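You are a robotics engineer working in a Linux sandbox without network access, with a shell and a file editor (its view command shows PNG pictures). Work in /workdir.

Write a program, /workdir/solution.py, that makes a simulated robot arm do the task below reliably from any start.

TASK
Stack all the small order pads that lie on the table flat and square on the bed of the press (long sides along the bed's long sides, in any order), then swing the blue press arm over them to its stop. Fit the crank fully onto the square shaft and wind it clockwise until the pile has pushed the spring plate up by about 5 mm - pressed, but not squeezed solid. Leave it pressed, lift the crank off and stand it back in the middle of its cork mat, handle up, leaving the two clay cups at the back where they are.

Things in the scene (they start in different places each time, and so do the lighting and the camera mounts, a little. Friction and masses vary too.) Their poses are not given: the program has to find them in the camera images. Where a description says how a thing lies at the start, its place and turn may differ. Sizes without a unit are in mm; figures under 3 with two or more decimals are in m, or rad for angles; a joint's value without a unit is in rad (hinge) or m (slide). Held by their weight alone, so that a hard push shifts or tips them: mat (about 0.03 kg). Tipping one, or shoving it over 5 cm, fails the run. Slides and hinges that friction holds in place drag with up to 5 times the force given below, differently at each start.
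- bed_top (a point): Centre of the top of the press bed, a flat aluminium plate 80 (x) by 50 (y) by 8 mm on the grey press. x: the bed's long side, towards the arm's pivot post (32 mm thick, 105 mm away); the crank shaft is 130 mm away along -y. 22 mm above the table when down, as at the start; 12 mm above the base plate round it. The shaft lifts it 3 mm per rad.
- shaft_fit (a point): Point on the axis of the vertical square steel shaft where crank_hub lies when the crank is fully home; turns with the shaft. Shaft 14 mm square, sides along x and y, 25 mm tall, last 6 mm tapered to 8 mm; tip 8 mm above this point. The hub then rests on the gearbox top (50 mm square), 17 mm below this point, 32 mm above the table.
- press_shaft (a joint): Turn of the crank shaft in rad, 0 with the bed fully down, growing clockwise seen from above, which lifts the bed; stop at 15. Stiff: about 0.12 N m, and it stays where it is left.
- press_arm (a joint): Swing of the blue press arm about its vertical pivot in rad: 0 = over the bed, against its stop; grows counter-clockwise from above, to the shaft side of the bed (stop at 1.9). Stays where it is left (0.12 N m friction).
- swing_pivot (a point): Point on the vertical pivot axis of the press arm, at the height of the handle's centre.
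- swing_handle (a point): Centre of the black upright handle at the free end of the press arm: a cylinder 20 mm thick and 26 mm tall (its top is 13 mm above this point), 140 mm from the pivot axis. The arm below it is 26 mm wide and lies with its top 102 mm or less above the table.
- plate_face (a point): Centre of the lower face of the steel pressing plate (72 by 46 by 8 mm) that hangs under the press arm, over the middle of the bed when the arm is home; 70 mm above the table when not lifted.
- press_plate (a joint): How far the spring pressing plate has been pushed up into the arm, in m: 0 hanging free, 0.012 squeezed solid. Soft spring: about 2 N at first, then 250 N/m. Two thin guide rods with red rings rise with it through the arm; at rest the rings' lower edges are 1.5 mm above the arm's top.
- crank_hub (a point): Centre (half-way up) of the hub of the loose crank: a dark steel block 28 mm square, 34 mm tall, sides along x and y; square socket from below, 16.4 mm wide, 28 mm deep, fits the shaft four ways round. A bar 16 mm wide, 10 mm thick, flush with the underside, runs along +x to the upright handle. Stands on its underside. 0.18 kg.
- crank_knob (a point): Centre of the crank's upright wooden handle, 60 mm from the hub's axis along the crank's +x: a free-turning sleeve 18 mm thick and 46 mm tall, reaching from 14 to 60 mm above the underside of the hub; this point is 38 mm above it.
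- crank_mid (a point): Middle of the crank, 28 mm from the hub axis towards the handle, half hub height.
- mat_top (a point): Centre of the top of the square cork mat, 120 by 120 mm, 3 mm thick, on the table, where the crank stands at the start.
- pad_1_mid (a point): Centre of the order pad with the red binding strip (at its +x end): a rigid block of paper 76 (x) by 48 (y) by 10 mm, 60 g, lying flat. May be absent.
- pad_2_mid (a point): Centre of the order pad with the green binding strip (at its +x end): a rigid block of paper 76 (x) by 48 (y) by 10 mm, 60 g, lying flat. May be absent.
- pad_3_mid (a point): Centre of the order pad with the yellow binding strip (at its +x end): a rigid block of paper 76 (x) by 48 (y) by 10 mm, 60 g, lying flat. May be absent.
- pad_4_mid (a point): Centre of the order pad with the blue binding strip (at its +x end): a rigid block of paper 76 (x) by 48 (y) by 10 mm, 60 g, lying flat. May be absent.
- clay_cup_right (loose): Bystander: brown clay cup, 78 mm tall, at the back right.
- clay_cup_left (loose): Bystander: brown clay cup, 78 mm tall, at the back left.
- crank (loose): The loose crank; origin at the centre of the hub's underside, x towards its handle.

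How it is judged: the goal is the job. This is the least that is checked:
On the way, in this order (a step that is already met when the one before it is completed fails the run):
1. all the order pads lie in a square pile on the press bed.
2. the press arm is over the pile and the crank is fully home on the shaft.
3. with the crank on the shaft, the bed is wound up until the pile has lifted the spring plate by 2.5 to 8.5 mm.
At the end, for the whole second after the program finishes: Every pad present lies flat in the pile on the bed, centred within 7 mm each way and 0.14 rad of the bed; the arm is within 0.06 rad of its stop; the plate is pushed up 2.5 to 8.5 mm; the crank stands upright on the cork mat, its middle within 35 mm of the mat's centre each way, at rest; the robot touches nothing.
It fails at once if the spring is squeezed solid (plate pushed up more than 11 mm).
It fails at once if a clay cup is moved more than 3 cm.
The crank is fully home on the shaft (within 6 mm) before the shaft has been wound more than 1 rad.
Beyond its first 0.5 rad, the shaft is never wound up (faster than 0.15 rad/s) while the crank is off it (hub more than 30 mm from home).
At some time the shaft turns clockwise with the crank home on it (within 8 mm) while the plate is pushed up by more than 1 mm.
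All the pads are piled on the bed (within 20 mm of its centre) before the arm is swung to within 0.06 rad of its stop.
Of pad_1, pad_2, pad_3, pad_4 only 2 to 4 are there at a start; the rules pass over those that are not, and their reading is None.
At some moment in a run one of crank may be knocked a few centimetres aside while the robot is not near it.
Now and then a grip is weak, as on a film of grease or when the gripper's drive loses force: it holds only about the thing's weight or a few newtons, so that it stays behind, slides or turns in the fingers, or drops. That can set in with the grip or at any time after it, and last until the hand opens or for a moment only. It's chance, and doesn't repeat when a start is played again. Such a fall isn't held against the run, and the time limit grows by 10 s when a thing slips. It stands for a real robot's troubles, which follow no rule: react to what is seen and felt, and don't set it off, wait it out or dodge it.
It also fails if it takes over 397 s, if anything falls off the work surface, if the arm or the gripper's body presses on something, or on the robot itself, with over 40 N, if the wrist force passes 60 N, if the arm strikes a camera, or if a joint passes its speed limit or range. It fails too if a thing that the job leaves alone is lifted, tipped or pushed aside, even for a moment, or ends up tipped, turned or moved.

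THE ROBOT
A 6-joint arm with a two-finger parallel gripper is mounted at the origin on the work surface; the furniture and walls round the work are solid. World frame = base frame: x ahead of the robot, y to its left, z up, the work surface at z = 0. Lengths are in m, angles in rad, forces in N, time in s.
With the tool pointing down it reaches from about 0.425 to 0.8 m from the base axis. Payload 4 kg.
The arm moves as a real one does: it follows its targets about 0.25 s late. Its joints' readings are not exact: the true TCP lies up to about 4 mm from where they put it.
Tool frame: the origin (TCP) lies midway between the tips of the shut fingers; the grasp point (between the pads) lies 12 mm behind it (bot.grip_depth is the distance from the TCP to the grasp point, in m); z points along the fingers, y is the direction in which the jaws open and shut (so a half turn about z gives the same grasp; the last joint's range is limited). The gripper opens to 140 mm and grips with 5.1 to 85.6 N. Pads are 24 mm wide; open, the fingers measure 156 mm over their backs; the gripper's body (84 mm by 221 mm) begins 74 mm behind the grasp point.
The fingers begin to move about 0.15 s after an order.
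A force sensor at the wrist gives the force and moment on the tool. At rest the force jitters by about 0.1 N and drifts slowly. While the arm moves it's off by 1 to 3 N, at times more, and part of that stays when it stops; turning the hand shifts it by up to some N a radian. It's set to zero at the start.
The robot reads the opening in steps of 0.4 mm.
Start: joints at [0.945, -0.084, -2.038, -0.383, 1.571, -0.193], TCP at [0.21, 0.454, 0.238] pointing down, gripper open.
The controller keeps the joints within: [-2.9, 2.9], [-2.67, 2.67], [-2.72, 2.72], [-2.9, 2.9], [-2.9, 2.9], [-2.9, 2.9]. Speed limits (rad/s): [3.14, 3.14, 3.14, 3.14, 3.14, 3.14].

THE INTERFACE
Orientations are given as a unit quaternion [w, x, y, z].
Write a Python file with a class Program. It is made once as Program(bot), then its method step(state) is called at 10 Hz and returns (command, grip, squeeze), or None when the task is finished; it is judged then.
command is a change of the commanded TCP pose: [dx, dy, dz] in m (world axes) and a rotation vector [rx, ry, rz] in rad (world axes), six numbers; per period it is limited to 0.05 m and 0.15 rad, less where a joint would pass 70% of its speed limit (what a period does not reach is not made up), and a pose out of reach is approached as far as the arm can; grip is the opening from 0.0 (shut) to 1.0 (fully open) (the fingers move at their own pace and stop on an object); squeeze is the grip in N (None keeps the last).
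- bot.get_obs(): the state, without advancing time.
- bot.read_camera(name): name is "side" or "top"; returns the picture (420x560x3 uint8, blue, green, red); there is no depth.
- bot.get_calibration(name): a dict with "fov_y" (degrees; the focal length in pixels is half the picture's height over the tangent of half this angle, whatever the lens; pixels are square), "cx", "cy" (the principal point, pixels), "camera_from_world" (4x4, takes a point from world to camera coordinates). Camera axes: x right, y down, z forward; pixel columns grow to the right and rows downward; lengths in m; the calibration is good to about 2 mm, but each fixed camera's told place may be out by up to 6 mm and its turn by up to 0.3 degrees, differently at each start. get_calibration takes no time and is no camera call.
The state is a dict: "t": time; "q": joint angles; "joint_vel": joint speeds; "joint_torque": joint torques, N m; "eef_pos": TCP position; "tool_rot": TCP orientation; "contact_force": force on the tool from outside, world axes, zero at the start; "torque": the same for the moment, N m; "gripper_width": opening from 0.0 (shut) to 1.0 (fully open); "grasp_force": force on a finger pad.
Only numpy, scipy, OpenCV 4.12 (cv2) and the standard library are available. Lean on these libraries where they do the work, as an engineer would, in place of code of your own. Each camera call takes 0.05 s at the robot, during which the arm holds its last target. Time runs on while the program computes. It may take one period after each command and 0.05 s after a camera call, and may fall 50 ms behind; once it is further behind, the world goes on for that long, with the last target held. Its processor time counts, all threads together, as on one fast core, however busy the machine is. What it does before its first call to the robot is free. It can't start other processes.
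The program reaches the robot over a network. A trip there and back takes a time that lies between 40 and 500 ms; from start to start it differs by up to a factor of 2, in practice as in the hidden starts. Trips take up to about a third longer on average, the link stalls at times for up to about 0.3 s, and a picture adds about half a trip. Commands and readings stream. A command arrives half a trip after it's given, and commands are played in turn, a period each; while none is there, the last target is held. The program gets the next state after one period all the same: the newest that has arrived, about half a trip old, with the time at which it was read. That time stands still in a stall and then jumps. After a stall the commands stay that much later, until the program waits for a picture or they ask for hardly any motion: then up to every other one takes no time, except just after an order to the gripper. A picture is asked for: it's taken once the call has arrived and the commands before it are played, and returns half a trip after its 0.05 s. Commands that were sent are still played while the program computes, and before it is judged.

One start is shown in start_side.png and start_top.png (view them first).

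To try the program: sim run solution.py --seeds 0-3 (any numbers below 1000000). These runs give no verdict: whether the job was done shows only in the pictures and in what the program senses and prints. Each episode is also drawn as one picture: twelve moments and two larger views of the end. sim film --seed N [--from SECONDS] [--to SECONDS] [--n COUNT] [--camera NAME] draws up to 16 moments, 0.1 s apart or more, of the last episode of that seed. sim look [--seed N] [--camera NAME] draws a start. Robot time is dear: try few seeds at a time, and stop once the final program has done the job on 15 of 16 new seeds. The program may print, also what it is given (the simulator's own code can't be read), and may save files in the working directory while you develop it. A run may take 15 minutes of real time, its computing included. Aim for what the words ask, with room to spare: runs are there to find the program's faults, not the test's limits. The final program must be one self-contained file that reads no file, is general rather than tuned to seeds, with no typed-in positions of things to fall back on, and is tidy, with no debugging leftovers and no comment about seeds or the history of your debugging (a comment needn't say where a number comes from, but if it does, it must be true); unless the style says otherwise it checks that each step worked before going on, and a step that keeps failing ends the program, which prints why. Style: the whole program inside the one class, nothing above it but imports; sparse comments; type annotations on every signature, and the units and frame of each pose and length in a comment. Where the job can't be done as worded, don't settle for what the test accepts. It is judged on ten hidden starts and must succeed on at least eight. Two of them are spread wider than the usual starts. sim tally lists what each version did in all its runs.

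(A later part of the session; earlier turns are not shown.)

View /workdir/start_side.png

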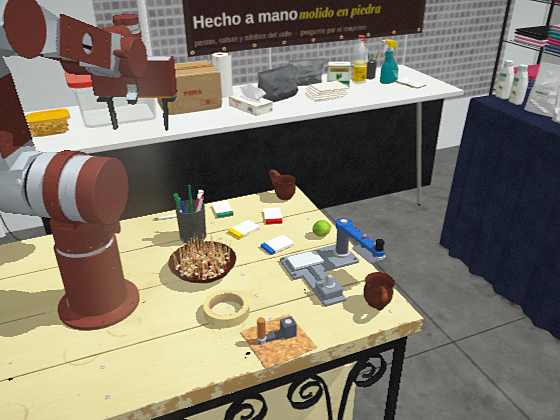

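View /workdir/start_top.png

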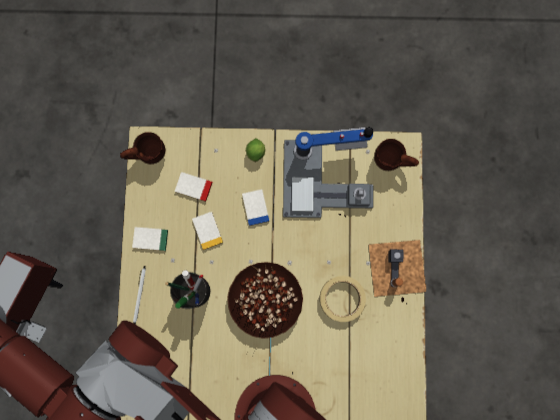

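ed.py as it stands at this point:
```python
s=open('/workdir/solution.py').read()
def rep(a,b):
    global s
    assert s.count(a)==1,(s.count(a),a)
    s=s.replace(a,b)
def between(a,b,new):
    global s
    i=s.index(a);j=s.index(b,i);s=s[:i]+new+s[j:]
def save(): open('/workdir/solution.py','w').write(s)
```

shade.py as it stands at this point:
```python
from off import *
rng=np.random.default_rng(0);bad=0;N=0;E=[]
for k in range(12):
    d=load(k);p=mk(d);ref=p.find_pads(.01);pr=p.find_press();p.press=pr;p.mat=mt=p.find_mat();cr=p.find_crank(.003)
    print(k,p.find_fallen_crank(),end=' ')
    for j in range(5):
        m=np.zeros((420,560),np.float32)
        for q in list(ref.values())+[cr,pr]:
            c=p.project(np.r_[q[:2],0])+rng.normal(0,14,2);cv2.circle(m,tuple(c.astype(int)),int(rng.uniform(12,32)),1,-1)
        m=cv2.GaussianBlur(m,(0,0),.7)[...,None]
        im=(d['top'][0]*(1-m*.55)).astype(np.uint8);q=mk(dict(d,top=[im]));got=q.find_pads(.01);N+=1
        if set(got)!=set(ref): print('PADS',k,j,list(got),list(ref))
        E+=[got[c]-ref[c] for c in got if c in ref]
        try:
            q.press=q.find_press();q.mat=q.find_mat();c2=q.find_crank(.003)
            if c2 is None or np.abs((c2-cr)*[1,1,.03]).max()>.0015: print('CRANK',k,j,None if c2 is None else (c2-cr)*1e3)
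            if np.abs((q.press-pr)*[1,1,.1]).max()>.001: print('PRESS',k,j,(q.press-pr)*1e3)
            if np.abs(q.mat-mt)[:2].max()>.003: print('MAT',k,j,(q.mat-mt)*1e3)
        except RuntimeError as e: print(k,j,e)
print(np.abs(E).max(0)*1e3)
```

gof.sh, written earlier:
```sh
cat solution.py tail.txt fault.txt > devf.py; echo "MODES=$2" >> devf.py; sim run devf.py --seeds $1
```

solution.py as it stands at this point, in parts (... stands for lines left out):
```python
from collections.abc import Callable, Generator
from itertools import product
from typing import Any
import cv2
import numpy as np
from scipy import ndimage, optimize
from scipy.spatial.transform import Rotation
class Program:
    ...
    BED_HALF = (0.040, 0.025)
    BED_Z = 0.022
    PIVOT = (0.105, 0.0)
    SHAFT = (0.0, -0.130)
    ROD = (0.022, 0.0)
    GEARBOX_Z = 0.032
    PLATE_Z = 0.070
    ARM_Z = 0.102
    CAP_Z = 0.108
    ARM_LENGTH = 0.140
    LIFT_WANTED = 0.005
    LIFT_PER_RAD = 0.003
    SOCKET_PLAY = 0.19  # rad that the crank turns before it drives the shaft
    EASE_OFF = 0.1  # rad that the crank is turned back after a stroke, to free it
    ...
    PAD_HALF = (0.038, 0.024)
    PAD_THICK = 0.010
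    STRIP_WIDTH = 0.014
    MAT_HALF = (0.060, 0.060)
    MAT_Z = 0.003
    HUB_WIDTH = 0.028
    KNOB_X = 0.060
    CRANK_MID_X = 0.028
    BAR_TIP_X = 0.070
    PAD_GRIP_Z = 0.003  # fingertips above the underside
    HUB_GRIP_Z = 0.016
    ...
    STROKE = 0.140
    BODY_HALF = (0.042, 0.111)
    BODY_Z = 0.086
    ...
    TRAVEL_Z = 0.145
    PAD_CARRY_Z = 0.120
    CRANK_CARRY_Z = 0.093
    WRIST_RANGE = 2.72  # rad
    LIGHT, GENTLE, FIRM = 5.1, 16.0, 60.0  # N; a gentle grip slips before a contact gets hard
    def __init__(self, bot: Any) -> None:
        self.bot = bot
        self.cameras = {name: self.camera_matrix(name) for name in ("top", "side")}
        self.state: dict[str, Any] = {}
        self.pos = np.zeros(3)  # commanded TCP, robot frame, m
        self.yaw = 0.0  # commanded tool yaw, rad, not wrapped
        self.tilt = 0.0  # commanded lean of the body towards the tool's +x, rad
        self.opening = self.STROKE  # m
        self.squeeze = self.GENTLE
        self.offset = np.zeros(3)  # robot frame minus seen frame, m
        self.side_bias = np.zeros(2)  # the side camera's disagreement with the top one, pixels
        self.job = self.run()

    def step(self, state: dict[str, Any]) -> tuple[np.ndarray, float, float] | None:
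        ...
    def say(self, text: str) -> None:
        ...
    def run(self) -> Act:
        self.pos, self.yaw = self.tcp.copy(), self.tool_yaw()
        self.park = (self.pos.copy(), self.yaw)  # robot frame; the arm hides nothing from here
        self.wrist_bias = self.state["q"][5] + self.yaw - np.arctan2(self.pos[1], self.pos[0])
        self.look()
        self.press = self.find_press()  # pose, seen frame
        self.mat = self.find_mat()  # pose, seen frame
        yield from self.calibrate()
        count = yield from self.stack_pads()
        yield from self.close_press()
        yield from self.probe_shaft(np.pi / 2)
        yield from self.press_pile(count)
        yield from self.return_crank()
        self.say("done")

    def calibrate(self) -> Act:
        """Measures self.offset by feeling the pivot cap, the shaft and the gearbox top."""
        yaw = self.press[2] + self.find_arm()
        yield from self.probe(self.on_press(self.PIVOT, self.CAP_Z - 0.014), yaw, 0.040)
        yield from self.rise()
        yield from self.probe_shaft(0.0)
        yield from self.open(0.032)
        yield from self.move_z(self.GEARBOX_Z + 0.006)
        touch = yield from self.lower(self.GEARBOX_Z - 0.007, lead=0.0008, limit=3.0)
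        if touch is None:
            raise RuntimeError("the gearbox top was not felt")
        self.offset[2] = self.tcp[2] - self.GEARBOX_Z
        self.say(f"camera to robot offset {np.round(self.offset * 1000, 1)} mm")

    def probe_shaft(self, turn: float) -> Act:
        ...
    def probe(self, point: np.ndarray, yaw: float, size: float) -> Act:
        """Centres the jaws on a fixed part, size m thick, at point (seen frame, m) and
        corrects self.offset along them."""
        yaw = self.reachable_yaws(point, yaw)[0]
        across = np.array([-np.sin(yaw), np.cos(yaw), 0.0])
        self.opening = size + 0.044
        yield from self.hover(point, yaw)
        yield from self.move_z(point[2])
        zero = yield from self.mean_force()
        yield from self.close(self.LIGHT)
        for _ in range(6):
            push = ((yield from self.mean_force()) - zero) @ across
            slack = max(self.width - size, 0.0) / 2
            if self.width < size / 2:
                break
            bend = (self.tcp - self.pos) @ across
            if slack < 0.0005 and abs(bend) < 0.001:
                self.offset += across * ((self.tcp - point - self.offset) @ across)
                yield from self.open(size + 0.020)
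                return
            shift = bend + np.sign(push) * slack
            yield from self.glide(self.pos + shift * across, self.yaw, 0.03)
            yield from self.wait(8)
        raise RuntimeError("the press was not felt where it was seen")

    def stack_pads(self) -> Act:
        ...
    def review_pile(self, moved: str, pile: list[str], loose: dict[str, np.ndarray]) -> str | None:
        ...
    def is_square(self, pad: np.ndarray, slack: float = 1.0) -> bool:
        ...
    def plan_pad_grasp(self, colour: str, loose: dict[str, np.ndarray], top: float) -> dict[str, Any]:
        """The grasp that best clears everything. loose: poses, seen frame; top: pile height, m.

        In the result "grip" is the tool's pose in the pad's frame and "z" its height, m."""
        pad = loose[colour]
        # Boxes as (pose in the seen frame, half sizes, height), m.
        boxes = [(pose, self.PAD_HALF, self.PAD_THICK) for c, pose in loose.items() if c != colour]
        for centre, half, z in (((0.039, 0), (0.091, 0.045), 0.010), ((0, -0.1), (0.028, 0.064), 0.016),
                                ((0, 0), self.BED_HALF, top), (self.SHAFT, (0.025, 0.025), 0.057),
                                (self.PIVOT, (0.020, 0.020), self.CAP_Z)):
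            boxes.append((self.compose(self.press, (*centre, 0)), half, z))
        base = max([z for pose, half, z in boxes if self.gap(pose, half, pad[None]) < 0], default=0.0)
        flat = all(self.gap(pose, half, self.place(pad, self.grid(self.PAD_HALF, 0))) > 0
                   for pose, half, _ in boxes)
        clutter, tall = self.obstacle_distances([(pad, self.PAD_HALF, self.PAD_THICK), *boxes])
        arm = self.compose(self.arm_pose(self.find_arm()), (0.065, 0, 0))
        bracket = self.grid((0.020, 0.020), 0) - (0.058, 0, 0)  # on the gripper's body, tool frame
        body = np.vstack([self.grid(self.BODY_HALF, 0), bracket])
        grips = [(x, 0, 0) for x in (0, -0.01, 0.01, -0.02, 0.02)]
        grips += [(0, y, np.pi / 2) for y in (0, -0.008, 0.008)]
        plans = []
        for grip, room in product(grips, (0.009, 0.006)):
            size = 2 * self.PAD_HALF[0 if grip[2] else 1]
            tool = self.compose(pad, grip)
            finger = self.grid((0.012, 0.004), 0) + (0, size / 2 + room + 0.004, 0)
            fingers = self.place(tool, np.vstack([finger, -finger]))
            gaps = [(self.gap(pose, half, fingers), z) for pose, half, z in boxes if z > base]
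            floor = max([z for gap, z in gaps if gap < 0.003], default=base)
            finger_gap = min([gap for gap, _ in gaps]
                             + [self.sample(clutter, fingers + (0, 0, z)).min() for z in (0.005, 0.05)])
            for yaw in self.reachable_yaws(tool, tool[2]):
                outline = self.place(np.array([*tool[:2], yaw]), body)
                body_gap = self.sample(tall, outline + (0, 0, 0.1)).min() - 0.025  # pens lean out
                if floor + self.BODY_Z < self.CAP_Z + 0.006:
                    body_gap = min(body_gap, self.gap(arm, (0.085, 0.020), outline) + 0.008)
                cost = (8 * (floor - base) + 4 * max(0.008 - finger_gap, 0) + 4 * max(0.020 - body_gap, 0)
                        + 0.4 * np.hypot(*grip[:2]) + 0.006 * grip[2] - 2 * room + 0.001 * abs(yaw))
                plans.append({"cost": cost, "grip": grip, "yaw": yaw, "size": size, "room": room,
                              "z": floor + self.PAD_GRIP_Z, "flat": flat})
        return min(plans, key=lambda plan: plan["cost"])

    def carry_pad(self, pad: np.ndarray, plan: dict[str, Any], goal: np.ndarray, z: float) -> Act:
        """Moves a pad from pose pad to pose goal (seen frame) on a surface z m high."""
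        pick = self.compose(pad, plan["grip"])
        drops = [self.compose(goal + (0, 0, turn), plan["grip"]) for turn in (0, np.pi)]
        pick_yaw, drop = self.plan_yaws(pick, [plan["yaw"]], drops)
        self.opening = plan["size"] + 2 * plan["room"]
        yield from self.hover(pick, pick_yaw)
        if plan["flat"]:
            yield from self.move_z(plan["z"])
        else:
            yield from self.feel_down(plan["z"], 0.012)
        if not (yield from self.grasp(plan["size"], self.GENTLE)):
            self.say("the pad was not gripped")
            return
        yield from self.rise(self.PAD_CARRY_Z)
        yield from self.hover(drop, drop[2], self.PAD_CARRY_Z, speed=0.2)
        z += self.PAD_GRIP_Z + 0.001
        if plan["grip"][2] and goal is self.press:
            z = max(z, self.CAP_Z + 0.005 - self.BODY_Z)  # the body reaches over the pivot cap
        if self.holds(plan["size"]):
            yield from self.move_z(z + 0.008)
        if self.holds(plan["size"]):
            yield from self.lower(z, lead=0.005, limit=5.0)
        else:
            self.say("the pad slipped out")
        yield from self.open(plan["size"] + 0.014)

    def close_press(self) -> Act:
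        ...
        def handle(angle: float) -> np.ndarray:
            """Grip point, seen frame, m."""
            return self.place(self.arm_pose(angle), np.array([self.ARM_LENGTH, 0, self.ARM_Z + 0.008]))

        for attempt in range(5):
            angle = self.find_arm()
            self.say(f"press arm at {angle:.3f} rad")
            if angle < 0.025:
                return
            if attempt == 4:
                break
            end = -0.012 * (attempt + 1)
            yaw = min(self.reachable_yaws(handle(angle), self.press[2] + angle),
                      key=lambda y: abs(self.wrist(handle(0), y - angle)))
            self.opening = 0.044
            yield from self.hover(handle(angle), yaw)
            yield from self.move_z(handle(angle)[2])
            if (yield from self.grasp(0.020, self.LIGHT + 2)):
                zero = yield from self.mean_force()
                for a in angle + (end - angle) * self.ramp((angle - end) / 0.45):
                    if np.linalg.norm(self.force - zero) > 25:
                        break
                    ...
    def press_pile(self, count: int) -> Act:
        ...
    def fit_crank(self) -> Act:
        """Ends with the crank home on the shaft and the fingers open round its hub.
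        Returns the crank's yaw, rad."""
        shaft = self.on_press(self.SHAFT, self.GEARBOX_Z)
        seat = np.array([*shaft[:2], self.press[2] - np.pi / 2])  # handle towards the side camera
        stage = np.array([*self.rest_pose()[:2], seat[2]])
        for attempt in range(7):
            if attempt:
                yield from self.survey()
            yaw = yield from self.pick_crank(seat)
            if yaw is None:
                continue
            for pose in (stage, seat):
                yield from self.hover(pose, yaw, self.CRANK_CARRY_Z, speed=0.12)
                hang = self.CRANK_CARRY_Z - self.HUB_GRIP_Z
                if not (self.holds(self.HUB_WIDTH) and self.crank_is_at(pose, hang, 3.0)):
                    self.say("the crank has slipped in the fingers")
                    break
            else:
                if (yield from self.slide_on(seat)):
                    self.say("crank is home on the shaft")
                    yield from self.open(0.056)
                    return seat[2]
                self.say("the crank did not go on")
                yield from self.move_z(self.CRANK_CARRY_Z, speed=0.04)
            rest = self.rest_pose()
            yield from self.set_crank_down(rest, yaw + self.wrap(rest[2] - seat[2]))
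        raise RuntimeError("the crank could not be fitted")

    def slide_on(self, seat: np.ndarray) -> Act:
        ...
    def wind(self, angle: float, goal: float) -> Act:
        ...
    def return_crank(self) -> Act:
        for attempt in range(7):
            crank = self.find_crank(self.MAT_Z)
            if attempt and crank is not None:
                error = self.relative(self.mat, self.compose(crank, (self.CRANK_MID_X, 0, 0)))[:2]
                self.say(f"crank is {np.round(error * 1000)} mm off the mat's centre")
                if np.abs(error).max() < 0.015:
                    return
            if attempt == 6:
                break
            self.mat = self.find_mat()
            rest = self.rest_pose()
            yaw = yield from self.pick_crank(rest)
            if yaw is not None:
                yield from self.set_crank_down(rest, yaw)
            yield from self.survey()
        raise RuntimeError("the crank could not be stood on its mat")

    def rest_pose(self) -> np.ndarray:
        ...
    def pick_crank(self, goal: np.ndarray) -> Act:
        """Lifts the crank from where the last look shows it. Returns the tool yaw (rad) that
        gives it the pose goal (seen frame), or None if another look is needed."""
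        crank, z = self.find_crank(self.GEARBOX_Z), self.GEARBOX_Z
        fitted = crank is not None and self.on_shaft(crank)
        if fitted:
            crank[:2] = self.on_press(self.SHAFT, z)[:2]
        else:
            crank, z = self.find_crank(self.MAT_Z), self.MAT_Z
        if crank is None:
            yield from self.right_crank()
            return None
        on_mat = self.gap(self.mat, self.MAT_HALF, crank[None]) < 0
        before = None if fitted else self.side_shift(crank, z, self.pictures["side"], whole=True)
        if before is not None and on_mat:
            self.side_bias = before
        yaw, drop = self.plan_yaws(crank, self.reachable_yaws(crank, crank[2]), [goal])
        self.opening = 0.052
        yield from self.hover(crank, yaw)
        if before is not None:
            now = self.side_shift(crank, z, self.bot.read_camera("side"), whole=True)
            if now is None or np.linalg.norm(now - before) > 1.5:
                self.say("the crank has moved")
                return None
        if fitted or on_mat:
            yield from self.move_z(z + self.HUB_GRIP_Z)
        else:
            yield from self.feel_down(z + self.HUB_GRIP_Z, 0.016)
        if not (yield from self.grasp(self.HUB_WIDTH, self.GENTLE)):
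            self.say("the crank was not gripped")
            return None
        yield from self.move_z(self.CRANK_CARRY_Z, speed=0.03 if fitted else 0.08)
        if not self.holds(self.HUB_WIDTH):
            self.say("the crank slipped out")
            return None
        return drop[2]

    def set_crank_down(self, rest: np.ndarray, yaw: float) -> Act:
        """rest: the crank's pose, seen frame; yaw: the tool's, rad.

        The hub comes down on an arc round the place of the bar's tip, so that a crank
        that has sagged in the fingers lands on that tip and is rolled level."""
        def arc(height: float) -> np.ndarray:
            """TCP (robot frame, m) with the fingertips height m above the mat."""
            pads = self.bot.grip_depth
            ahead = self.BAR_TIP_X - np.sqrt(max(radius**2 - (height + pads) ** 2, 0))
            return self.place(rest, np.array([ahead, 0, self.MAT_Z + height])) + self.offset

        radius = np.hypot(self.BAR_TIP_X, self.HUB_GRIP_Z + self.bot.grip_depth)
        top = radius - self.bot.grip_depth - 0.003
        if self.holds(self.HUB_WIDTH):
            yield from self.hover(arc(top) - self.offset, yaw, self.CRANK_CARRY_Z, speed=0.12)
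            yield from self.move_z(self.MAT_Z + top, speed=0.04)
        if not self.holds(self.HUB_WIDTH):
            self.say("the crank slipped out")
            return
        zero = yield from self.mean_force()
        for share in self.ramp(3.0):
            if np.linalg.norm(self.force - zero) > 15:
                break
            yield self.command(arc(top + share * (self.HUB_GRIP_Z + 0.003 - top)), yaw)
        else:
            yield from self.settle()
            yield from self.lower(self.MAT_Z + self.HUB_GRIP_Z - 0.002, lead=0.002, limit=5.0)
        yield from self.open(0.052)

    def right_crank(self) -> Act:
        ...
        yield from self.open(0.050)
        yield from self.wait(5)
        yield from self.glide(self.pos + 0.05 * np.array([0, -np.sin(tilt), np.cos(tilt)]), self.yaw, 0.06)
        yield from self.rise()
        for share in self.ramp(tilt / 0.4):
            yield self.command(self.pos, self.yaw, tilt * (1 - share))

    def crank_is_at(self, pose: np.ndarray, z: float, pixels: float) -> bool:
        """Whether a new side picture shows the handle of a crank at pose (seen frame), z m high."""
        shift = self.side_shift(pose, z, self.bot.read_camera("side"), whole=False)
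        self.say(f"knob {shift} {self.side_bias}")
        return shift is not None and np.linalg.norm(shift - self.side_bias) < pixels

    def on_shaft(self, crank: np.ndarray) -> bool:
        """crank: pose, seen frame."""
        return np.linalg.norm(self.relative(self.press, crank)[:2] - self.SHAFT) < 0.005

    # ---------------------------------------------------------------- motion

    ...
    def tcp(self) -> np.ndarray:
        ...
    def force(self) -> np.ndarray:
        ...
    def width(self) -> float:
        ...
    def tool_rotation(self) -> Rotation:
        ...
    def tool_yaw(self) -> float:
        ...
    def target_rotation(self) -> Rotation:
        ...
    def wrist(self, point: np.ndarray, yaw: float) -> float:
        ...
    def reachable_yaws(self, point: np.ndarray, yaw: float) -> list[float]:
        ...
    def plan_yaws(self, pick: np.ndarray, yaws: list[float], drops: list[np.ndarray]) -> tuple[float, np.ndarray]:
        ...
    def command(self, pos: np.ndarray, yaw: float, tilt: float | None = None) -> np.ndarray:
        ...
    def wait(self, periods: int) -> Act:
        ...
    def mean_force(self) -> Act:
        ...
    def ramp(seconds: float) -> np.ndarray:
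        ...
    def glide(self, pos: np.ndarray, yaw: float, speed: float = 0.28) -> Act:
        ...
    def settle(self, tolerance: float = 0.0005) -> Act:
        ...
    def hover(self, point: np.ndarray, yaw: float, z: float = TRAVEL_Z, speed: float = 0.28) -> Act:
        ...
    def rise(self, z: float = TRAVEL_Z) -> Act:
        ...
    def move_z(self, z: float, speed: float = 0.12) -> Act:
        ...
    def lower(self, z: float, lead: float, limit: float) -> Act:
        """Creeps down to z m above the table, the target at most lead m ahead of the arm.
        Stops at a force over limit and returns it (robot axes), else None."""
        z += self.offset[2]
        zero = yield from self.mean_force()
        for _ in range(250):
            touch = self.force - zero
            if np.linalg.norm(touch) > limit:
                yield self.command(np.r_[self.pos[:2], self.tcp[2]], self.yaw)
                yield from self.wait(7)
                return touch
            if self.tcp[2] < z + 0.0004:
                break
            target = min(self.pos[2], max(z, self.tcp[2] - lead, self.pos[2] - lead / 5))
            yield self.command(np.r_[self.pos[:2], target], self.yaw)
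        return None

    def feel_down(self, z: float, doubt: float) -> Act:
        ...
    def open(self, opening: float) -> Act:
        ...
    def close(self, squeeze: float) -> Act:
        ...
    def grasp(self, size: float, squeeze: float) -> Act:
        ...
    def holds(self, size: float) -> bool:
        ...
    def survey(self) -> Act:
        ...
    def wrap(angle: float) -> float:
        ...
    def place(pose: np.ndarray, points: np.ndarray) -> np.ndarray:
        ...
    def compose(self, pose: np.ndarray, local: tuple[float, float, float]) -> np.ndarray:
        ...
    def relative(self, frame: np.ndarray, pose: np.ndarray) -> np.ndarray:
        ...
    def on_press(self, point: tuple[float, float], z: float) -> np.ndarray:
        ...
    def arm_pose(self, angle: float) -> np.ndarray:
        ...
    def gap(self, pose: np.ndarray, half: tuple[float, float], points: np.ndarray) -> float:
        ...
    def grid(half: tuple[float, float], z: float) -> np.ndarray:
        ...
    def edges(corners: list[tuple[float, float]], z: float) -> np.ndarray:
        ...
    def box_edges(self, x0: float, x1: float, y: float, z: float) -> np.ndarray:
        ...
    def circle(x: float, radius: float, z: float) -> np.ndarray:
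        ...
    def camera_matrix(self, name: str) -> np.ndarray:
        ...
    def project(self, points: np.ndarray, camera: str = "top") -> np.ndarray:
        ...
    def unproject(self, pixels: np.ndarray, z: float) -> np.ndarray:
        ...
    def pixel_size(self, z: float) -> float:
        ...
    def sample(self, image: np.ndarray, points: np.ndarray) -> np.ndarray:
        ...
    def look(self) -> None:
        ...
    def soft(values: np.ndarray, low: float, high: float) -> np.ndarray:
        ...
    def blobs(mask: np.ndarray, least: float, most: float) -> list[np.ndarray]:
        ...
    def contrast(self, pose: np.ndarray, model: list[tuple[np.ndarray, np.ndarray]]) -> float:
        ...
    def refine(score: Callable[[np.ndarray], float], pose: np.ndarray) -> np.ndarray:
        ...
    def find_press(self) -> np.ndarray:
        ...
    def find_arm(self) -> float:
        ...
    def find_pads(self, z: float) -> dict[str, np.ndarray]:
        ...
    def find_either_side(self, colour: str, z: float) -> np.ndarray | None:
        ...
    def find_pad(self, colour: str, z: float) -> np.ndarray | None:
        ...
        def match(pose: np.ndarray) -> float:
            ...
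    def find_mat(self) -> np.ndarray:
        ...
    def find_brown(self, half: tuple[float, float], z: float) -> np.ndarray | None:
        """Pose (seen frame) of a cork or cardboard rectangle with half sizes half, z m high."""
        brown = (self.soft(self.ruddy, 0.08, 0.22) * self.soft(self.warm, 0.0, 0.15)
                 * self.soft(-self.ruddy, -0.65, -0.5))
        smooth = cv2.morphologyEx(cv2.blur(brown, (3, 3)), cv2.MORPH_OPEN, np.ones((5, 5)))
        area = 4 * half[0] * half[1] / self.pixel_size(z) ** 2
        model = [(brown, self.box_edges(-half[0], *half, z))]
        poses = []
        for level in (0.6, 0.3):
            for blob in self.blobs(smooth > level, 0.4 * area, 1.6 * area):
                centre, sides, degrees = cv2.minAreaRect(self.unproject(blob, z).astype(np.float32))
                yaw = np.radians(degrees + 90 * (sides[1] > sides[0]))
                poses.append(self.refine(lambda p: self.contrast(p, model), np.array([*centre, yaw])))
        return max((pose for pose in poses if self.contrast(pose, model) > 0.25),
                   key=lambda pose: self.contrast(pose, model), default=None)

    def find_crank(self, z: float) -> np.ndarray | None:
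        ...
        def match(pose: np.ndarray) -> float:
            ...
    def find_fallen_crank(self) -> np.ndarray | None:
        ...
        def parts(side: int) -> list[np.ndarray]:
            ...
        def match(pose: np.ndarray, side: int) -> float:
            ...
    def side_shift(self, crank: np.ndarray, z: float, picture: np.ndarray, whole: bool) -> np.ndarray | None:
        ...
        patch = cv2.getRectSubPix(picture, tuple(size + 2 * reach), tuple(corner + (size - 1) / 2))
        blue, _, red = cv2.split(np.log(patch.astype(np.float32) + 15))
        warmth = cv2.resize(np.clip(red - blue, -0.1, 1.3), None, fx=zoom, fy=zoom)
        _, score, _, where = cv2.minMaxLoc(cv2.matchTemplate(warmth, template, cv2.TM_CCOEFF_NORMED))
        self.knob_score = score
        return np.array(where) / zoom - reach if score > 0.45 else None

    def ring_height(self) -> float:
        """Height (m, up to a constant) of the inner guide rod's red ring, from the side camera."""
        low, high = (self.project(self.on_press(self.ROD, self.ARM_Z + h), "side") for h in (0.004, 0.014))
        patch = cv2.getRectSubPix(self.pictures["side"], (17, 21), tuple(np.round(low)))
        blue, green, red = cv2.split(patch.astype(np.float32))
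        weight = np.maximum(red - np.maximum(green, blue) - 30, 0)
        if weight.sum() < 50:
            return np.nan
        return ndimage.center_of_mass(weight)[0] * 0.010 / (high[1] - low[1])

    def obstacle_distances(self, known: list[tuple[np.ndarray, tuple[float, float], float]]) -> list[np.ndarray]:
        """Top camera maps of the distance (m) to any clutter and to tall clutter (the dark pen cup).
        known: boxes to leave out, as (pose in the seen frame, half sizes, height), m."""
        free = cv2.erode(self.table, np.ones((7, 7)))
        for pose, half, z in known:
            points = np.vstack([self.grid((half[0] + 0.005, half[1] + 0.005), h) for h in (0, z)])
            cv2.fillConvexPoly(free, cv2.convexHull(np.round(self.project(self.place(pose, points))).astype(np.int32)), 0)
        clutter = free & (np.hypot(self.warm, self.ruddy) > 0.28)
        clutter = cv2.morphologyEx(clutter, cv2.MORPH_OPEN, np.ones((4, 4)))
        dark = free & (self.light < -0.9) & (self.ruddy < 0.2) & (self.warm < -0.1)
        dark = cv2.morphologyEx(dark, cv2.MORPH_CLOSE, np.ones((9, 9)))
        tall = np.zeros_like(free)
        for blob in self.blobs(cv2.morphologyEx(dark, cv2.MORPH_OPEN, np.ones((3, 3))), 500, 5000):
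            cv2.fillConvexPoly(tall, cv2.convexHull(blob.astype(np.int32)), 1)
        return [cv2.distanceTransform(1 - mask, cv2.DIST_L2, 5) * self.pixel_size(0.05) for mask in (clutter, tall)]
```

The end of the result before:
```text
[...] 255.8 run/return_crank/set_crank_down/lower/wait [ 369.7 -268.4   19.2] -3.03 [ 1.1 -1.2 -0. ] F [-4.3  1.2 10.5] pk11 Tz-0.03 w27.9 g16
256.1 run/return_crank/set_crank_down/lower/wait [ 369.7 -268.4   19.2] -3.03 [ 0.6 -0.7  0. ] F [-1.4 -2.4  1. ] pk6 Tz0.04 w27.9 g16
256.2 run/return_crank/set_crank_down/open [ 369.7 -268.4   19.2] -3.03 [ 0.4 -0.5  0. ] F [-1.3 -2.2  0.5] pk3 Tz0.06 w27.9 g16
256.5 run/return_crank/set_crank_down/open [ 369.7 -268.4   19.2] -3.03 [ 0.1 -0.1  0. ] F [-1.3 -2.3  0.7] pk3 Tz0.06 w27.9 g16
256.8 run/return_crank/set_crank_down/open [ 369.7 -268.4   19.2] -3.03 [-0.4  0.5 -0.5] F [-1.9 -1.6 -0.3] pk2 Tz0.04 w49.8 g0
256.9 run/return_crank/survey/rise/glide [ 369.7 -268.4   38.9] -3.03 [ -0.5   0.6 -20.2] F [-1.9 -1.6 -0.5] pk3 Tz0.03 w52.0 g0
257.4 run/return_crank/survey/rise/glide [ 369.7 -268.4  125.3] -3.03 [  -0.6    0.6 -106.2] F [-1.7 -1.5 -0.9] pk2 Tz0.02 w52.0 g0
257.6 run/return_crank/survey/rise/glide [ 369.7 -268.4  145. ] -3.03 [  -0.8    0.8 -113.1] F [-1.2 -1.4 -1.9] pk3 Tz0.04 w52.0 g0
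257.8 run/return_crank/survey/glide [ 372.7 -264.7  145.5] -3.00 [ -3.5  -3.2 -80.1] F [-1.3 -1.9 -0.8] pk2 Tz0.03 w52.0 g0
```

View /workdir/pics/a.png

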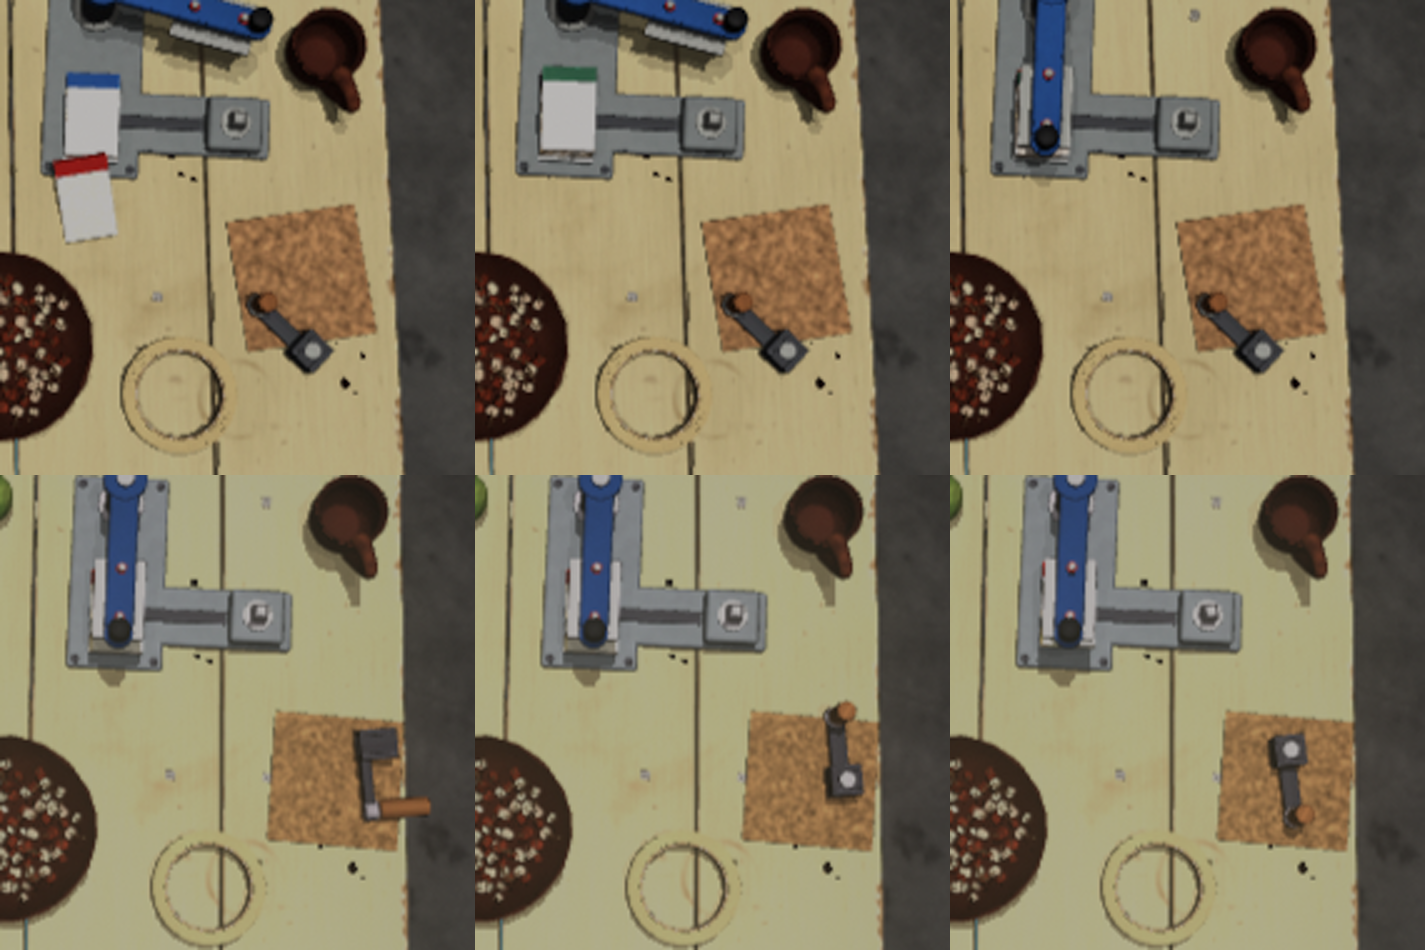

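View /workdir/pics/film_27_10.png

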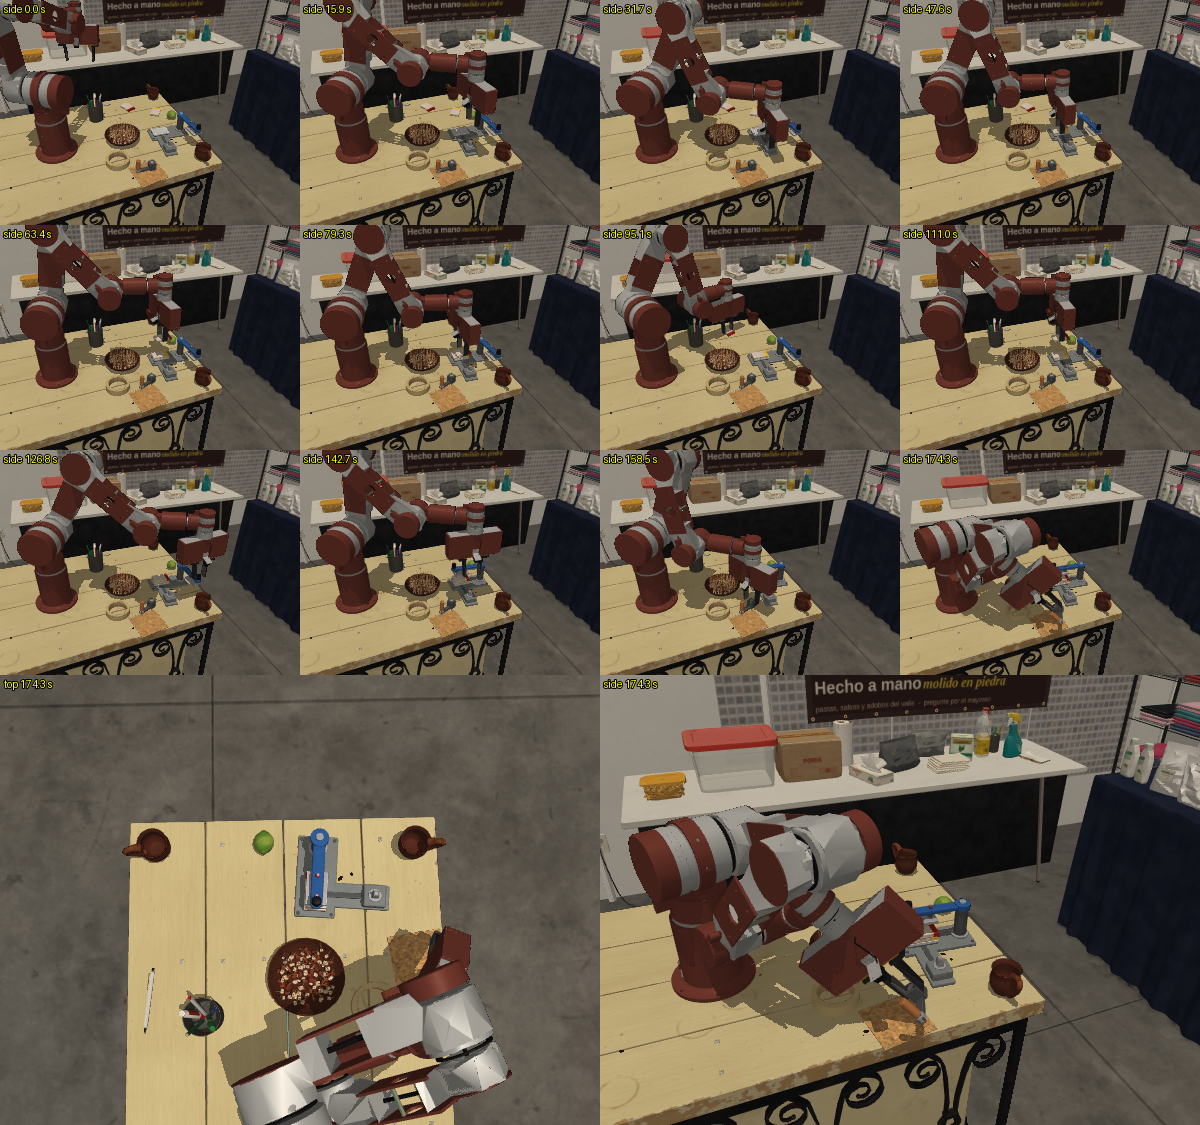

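```bash
cd /workdir; python3 - <<'E'
from ed import *
rep('''        yield from self.calibrate()
''','''        self.align_cameras()
        yield from self.calibrate()
''')
rep('''    def calibrate(self)''','''    def align_cameras(self) -> None:
        """Measures self.side_bias on the crank, if the last look shows it standing on its mat."""
        crank = self.find_crank(self.MAT_Z)
        if crank is not None and self.on_mat(crank):
            shift = self.side_shift(crank, self.MAT_Z, self.pictures["side"], whole=True)
            self.side_bias = self.side_bias if shift is None else shift

    def calibrate(self)''')
rep('''        if before is not None and on_mat:
            self.side_bias = before
''','')
rep('''            if attempt:
                yield from self.survey()
''','''            if attempt:
                yield from self.survey()
            self.align_cameras()
''')
between('''        crank, z = self.find_crank(self.GEARBOX_Z), self.GEARBOX_Z''','''        if not (yield from self.grasp(self.HUB_WIDTH, self.GENTLE)):''','''        crank, z = self.find_crank(self.GEARBOX_Z), self.GEARBOX_Z
        fitted = crank is not None and self.on_shaft(crank)
        if fitted:
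            crank[:2] = self.on_press(self.SHAFT, z)[:2]
        else:
            crank, z = self.find_crank(self.MAT_Z), self.MAT_Z
        if crank is None:
            yield from self.right_crank()
            return None
        yaw, drop = self.plan_yaws(crank, self.reachable_yaws(crank, crank[2]), [goal])
        self.opening = 0.052
        yield from self.hover(crank, yaw)
        if not fitted and self.crank_has_moved(crank):
            self.say("the crank has moved")
            return None
        if fitted or self.on_mat(crank):
            yield from self.move_z(z + self.HUB_GRIP_Z)
        else:
            near_press = np.hypot(*(crank - self.press)[:2]) < 0.22
            yield from self.feel_down(z + self.HUB_GRIP_Z, 0.026 if near_press else 0.012)
''')
rep('''    def crank_is_at(''','''    def crank_has_moved(self, crank: np.ndarray) -> bool:
        """Whether the side camera shows the crank gone from its pose (seen frame) at the last look.
        A pose that a second look has confirmed is trusted."""
        before = self.side_shift(crank, self.MAT_Z, self.pictures["side"], whole=True)
        if before is None or np.hypot(*(crank - self.doubted)[:2]) < 0.002:
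            return False
        now = self.side_shift(crank, self.MAT_Z, self.bot.read_camera("side"), whole=True)
        if now is not None and np.linalg.norm(now - before) < 1.5:
            return False
        self.doubted = crank
        return True

    def crank_is_at(''')
rep('''    def on_shaft(''','''    def on_mat(self, crank: np.ndarray) -> bool:
        """crank: pose, seen frame."""
        return self.gap(self.mat, self.MAT_HALF, crank[None]) < 0

    def on_shaft(''')
rep('''        self.job = self.run()
''','''        self.felt_along = np.array([0.0, 1.0, 0.0])  # direction of the last probe, robot frame
        self.doubted = np.zeros(3)  # a crank pose that the side camera disputed, seen frame
        self.job = self.run()
''')
rep('''                self.offset += across * ((self.tcp - point - self.offset) @ across)
''','''                free = np.cross(self.felt_along, (0, 0, 1))  # keeps what the last probe found
                self.offset += free * ((self.tcp - point - self.offset) @ across) / (free @ across)
                self.felt_along = across
''')
rep("angle < 0.025","angle < 0.03")
rep("end = -0.012 * (attempt + 1)","end = -0.018 - 0.01 * attempt")
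rep('''        flat = all(self.gap(pose, half, self.place(pad, self.grid(self.PAD_HALF, 0))) > 0
                   for pose, half, _ in boxes)
''','''        sheet = self.place(pad, self.grid(self.PAD_HALF, 0))
        flat = (np.hypot(*(pad - self.press)[:2]) < 0.012
                or all(self.gap(pose, half, sheet) > 0 for pose, half, _ in boxes))
''')
rep("self.lower(z, lead=0.005, limit=5.0)","self.lower(z, lead=0.003, limit=5.0)")
rep('''        Stops at a force over limit and returns it (robot axes), else None."""''','''        Stops at a force over limit and returns it (robot axes), else None; stops too if the
        fingers lose what they hold."""''')
rep('''        zero = yield from self.mean_force()
        for _ in range(250):
            touch = self.force - zero
            if np.linalg.norm(touch) > limit:
''','''        width = self.width
        zero = yield from self.mean_force()
        for _ in range(300):
            touch = self.force - zero
            lost = self.opening == 0 and self.width < width - 0.004
            if lost or np.linalg.norm(touch) > limit:
''')
rep("                return touch\n","                return None if lost else touch\n")
rep("if np.linalg.norm(self.force - zero) > 15:","if np.linalg.norm(self.force - zero) > 15 or not self.holds(self.HUB_WIDTH):")
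rep('''* self.soft(-self.ruddy, -0.65, -0.5))''','''* self.soft(-self.ruddy, -0.65, -0.5) * self.soft(self.light, -1.6, -1.3))''')
between("    def ring_height","    def obstacle_d",'''    def ring_height(self) -> float:
        """Height (m, up to a constant) of the inner guide rod's red ring in the side picture;
        NaN if it is not seen."""
        low, high = (self.project(self.on_press(self.ROD, self.ARM_Z + h), "side") for h in (0.004, 0.014))
        centre = np.round(low + self.side_bias)
        blue, green, red = cv2.split(cv2.getRectSubPix(self.pictures["side"], (15, 15), tuple(centre)).astype(np.float32))
        weight = np.maximum(red - np.maximum(green, blue) - 30, 0)
        if weight.sum() < 50:
            return np.nan
        return (centre[1] + ndimage.center_of_mass(weight)[0]) * 0.010 / (high[1] - low[1])

''')
rep('''            crank = self.find_crank(self.MAT_Z)
            if attempt and''','''            self.mat, crank = self.find_mat(), self.find_crank(self.MAT_Z)
            if attempt and''')
rep('''            self.mat = self.find_mat()
            rest''','''            rest''')
save()
E
python3 shade.py
cat > fault.txt <<'E'


_Base2 = Program
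class Program(_Base2):
    """dev only: injected faults"""
    def __init__(s,bot):
        super().__init__(bot);s._mode=MODES[s._name];s._n={}
    def _once(s,k):
        s._n[k]=s._n.get(k,0)+1;return s._n[k]
    def hover(s,point,yaw,z=_Base.TRAVEL_Z,speed=.28):
        n=s._once('carry') if z==s.CRANK_CARRY_Z else 0
        drop=s._mode.get('crank',{}).get(n)
        if drop is not None:
            q=s.compose(s.press,drop);yield from super().hover(q,s.yaw+drop[2],z,speed)
            yield from s.open(s.width+.004);yield from s.wait(3);s.opening=0;yield from s.wait(10);print('DROPPED')
        yield from super().hover(point,yaw,z,speed)
    def grasp(s,size,sq):
        if size==s.HUB_WIDTH and sq==s.GENTLE and s._mode.get('sag') and s._once('sag')==1:
            T=s._mode['sag']*(1 if np.cos(s.yaw)>0 else -1);p=s.pos.copy()
            for u in s.ramp(2): yield s.command(p+[0,0,.004*u],s.yaw,T*u)
            yield from s.wait(10)
            ok=yield from super().grasp(size,sq)
            yield from s.move_z(.085)
            for u in s.ramp(2): yield s.command(s.pos,s.yaw,T*(1-u))
            print('SAGGED');return ok
        if sq==s.FIRM and s._mode.get('weakwind') and s._once('w')==2:
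            ok=yield from super().grasp(size,sq);s._slip=s.state['t']+2.5;return ok
        return (yield from super().grasp(size,sq))
    def step(s,st):
        if getattr(s,'_slip',1e9)<st['t']: s._slip=1e9;s.opening=.042;print('LET GO')
        return super().step(st)
E
time sh gof.sh 11,8,6,3 "{'7342':dict(sag=.6,weakwind=1),'0133':dict(crank={2:(-.05,-.18,0.)}),'0291':dict(crank={3:(-.02,-.14,0.)}),'9587':dict(crank={2:(-.012,-.13,0.)})}"
```

```text
0 None 1 None 2 None CRANK 2 3 [ 1.732 -1.307 -9.28 ]
3 None CRANK 3 1 [  2.09    0.171 -17.519]
4 None CRANK 4 0 [  1.942  -1.292 -65.951]
5 None 6 None 7 None 8 None CRANK 8 3 [ 2.311 -0.024 59.916]
9 None 10 None 11 None [ 0.32   0.331 14.637]
seed 11: ran (263.91 s, 1.4 s of it while the program computed)
  peaks (forces smoothed over 0.04 s; joint_speed as a share of its limit): {'wrist_N': 17.9, 'joint_speed': 0.44}
  printed:
    log 7342
    [ 28.9 s] camera to robot offset [ 5.9  0.5 -2.2] mm
    [ 46.2 s] yellow pad is (-0.4, 0.7) mm, 0.01 rad off the bed
    [ 64.6 s] red pad is (0.5, 0.6) mm, 0.02 rad off the bed
    [ 64.6 s] press arm at 1.752 rad
    [ 81.1 s] press arm at 0.002 rad
    SAGGED
    [106.7 s] knob None [ 3.5  -3.75]
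    [106.7 s] the crank has slipped in the fingers
    [166.4 s] knob [ 4.25 -4.  ] [ 3.25 -3.25]
    [169.3 s] knob [ 3.  -3.5] [ 3.25 -3.25]
    [179.3 s] knob [ 3.25 -3.75] [ 3.25 -3.25]
    [179.3 s] crank is home on the shaft
    LET GO
    [199.6 s] the hub slipped while winding
    [233.1 s] plate lifted 5.0 mm by the turns, 5.7 mm by its ring
    [261.2 s] crank is [-2.  1.] mm off the mat's centre
    [261.2 s] done
seed 8: ran (262.65 s, 1.76 s of it while the program computed)
  peaks (forces smoothed over 0.04 s; joint_speed as a share of its limit): {'wrist_N': 35.13, 'joint_speed': 0.58}
  printed:
    log 0133
    [ 31.3 s] camera to robot offset [-1.4  2.  -2.1] mm
    [ 49.5 s] yellow pad is (-1.5, 0.7) mm, 0.01 rad off the bed
    [ 70.4 s] red pad is (0.8, 1.4) mm, 0.03 rad off the bed
    [ 70.4 s] press arm at 1.502 rad
    [ 86.3 s] press arm at 0.002 rad
    [104.7 s] the crank was not gripped
    [124.4 s] knob [2.75 2.25] [1.75 1.  ]
    DROPPED
    [130.4 s] the crank has slipped in the fingers
    [130.4 s] the crank slipped out
    [156.1 s] the crank was not gripped
    [182.1 s] the crank was not gripped
    [208.3 s] the crank was not gripped
    [234.4 s] the crank was not gripped
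    [260.9 s] the crank was not gripped
    [260.9 s] giving up: the crank could not be fitted
seed 6: ran (260.14 s, 1.31 s of it while the program computed)
  peaks (forces smoothed over 0.04 s; joint_speed as a share of its limit): {'wrist_N': 19.79, 'joint_speed': 0.47}
  printed:
    log 0291
    [ 29.4 s] camera to robot offset [-3.3  2.2 -2.3] mm
    [ 46.7 s] yellow pad is (-0.2, 0.6) mm, 0.02 rad off the bed
    [ 64.1 s] red pad is (-2.2, -0.4) mm, 0.05 rad off the bed
    [ 64.1 s] press arm at 1.538 rad
    [ 80.0 s] press arm at -0.012 rad
    [100.0 s] knob [-0.75 -4.  ] [-0.25 -3.75]
    [102.7 s] knob [-1.   -3.25] [-0.25 -3.75]
    [112.4 s] knob [-0.25 -3.75] [-0.25 -3.75]
    [112.4 s] crank is home on the shaft
    [153.0 s] plate lifted 4.7 mm by the turns, 4.5 mm by its ring
    DROPPED
    [171.1 s] the crank slipped out
    [176.4 s] the crank lies on its side
    [229.2 s] crank is [-28.  23.] mm off the mat's centre
    [257.8 s] crank is [-3.  4.] mm off the mat's centre
    [257.8 s] done
seed 3: ran (281.0 s, 1.07 s of it while the program computed)
  peaks (forces smoothed over 0.04 s; joint_speed as a share of its limit): {'wrist_N': 22.51, 'joint_speed': 0.52}
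  printed:
    log 9587
    [ 30.6 s] camera to robot offset [-2.2  5.4 -2. ] mm
    [ 48.8 s] red pad is (-1.0, 0.8) mm, -0.00 rad off the bed
    [ 68.2 s] yellow pad is (1.8, -0.2) mm, 0.03 rad off the bed
    [ 68.2 s] press arm at 1.650 rad
    [ 84.3 s] press arm at -0.004 rad
    [104.5 s] knob [-0.25 -1.25] [ 0.25 -1.5 ]
    DROPPED
    [110.0 s] the crank has slipped in the fingers
    [110.0 s] the crank slipped out
    [113.6 s] the crank lies on its side
    [182.7 s] knob [-0.5  -1.25] [ 0.25 -1.25]
    [185.4 s] knob [-0.5  -0.25] [ 0.25 -1.25]
    [195.8 s] knob [ 0. -1.] [ 0.25 -1.25]
    [195.8 s] crank is home on the shaft
    [249.7 s] plate lifted 4.7 mm by the turns, 5.0 mm by its ring
    [278.3 s] crank is [-2.  1.] mm off the mat's centre
    [278.3 s] done
seed 3 drawn, picture: /workdir/pics/film_31_3.png
seed 6 drawn, picture: /workdir/pics/film_31_6.png
seed 8 drawn, picture: /workdir/pics/film_31_8.png
seed 11 drawn, picture: /workdir/pics/film_31_11.png
4 run

real	7m54.340s
user	0m0.045s
sys	0m0.020s
```

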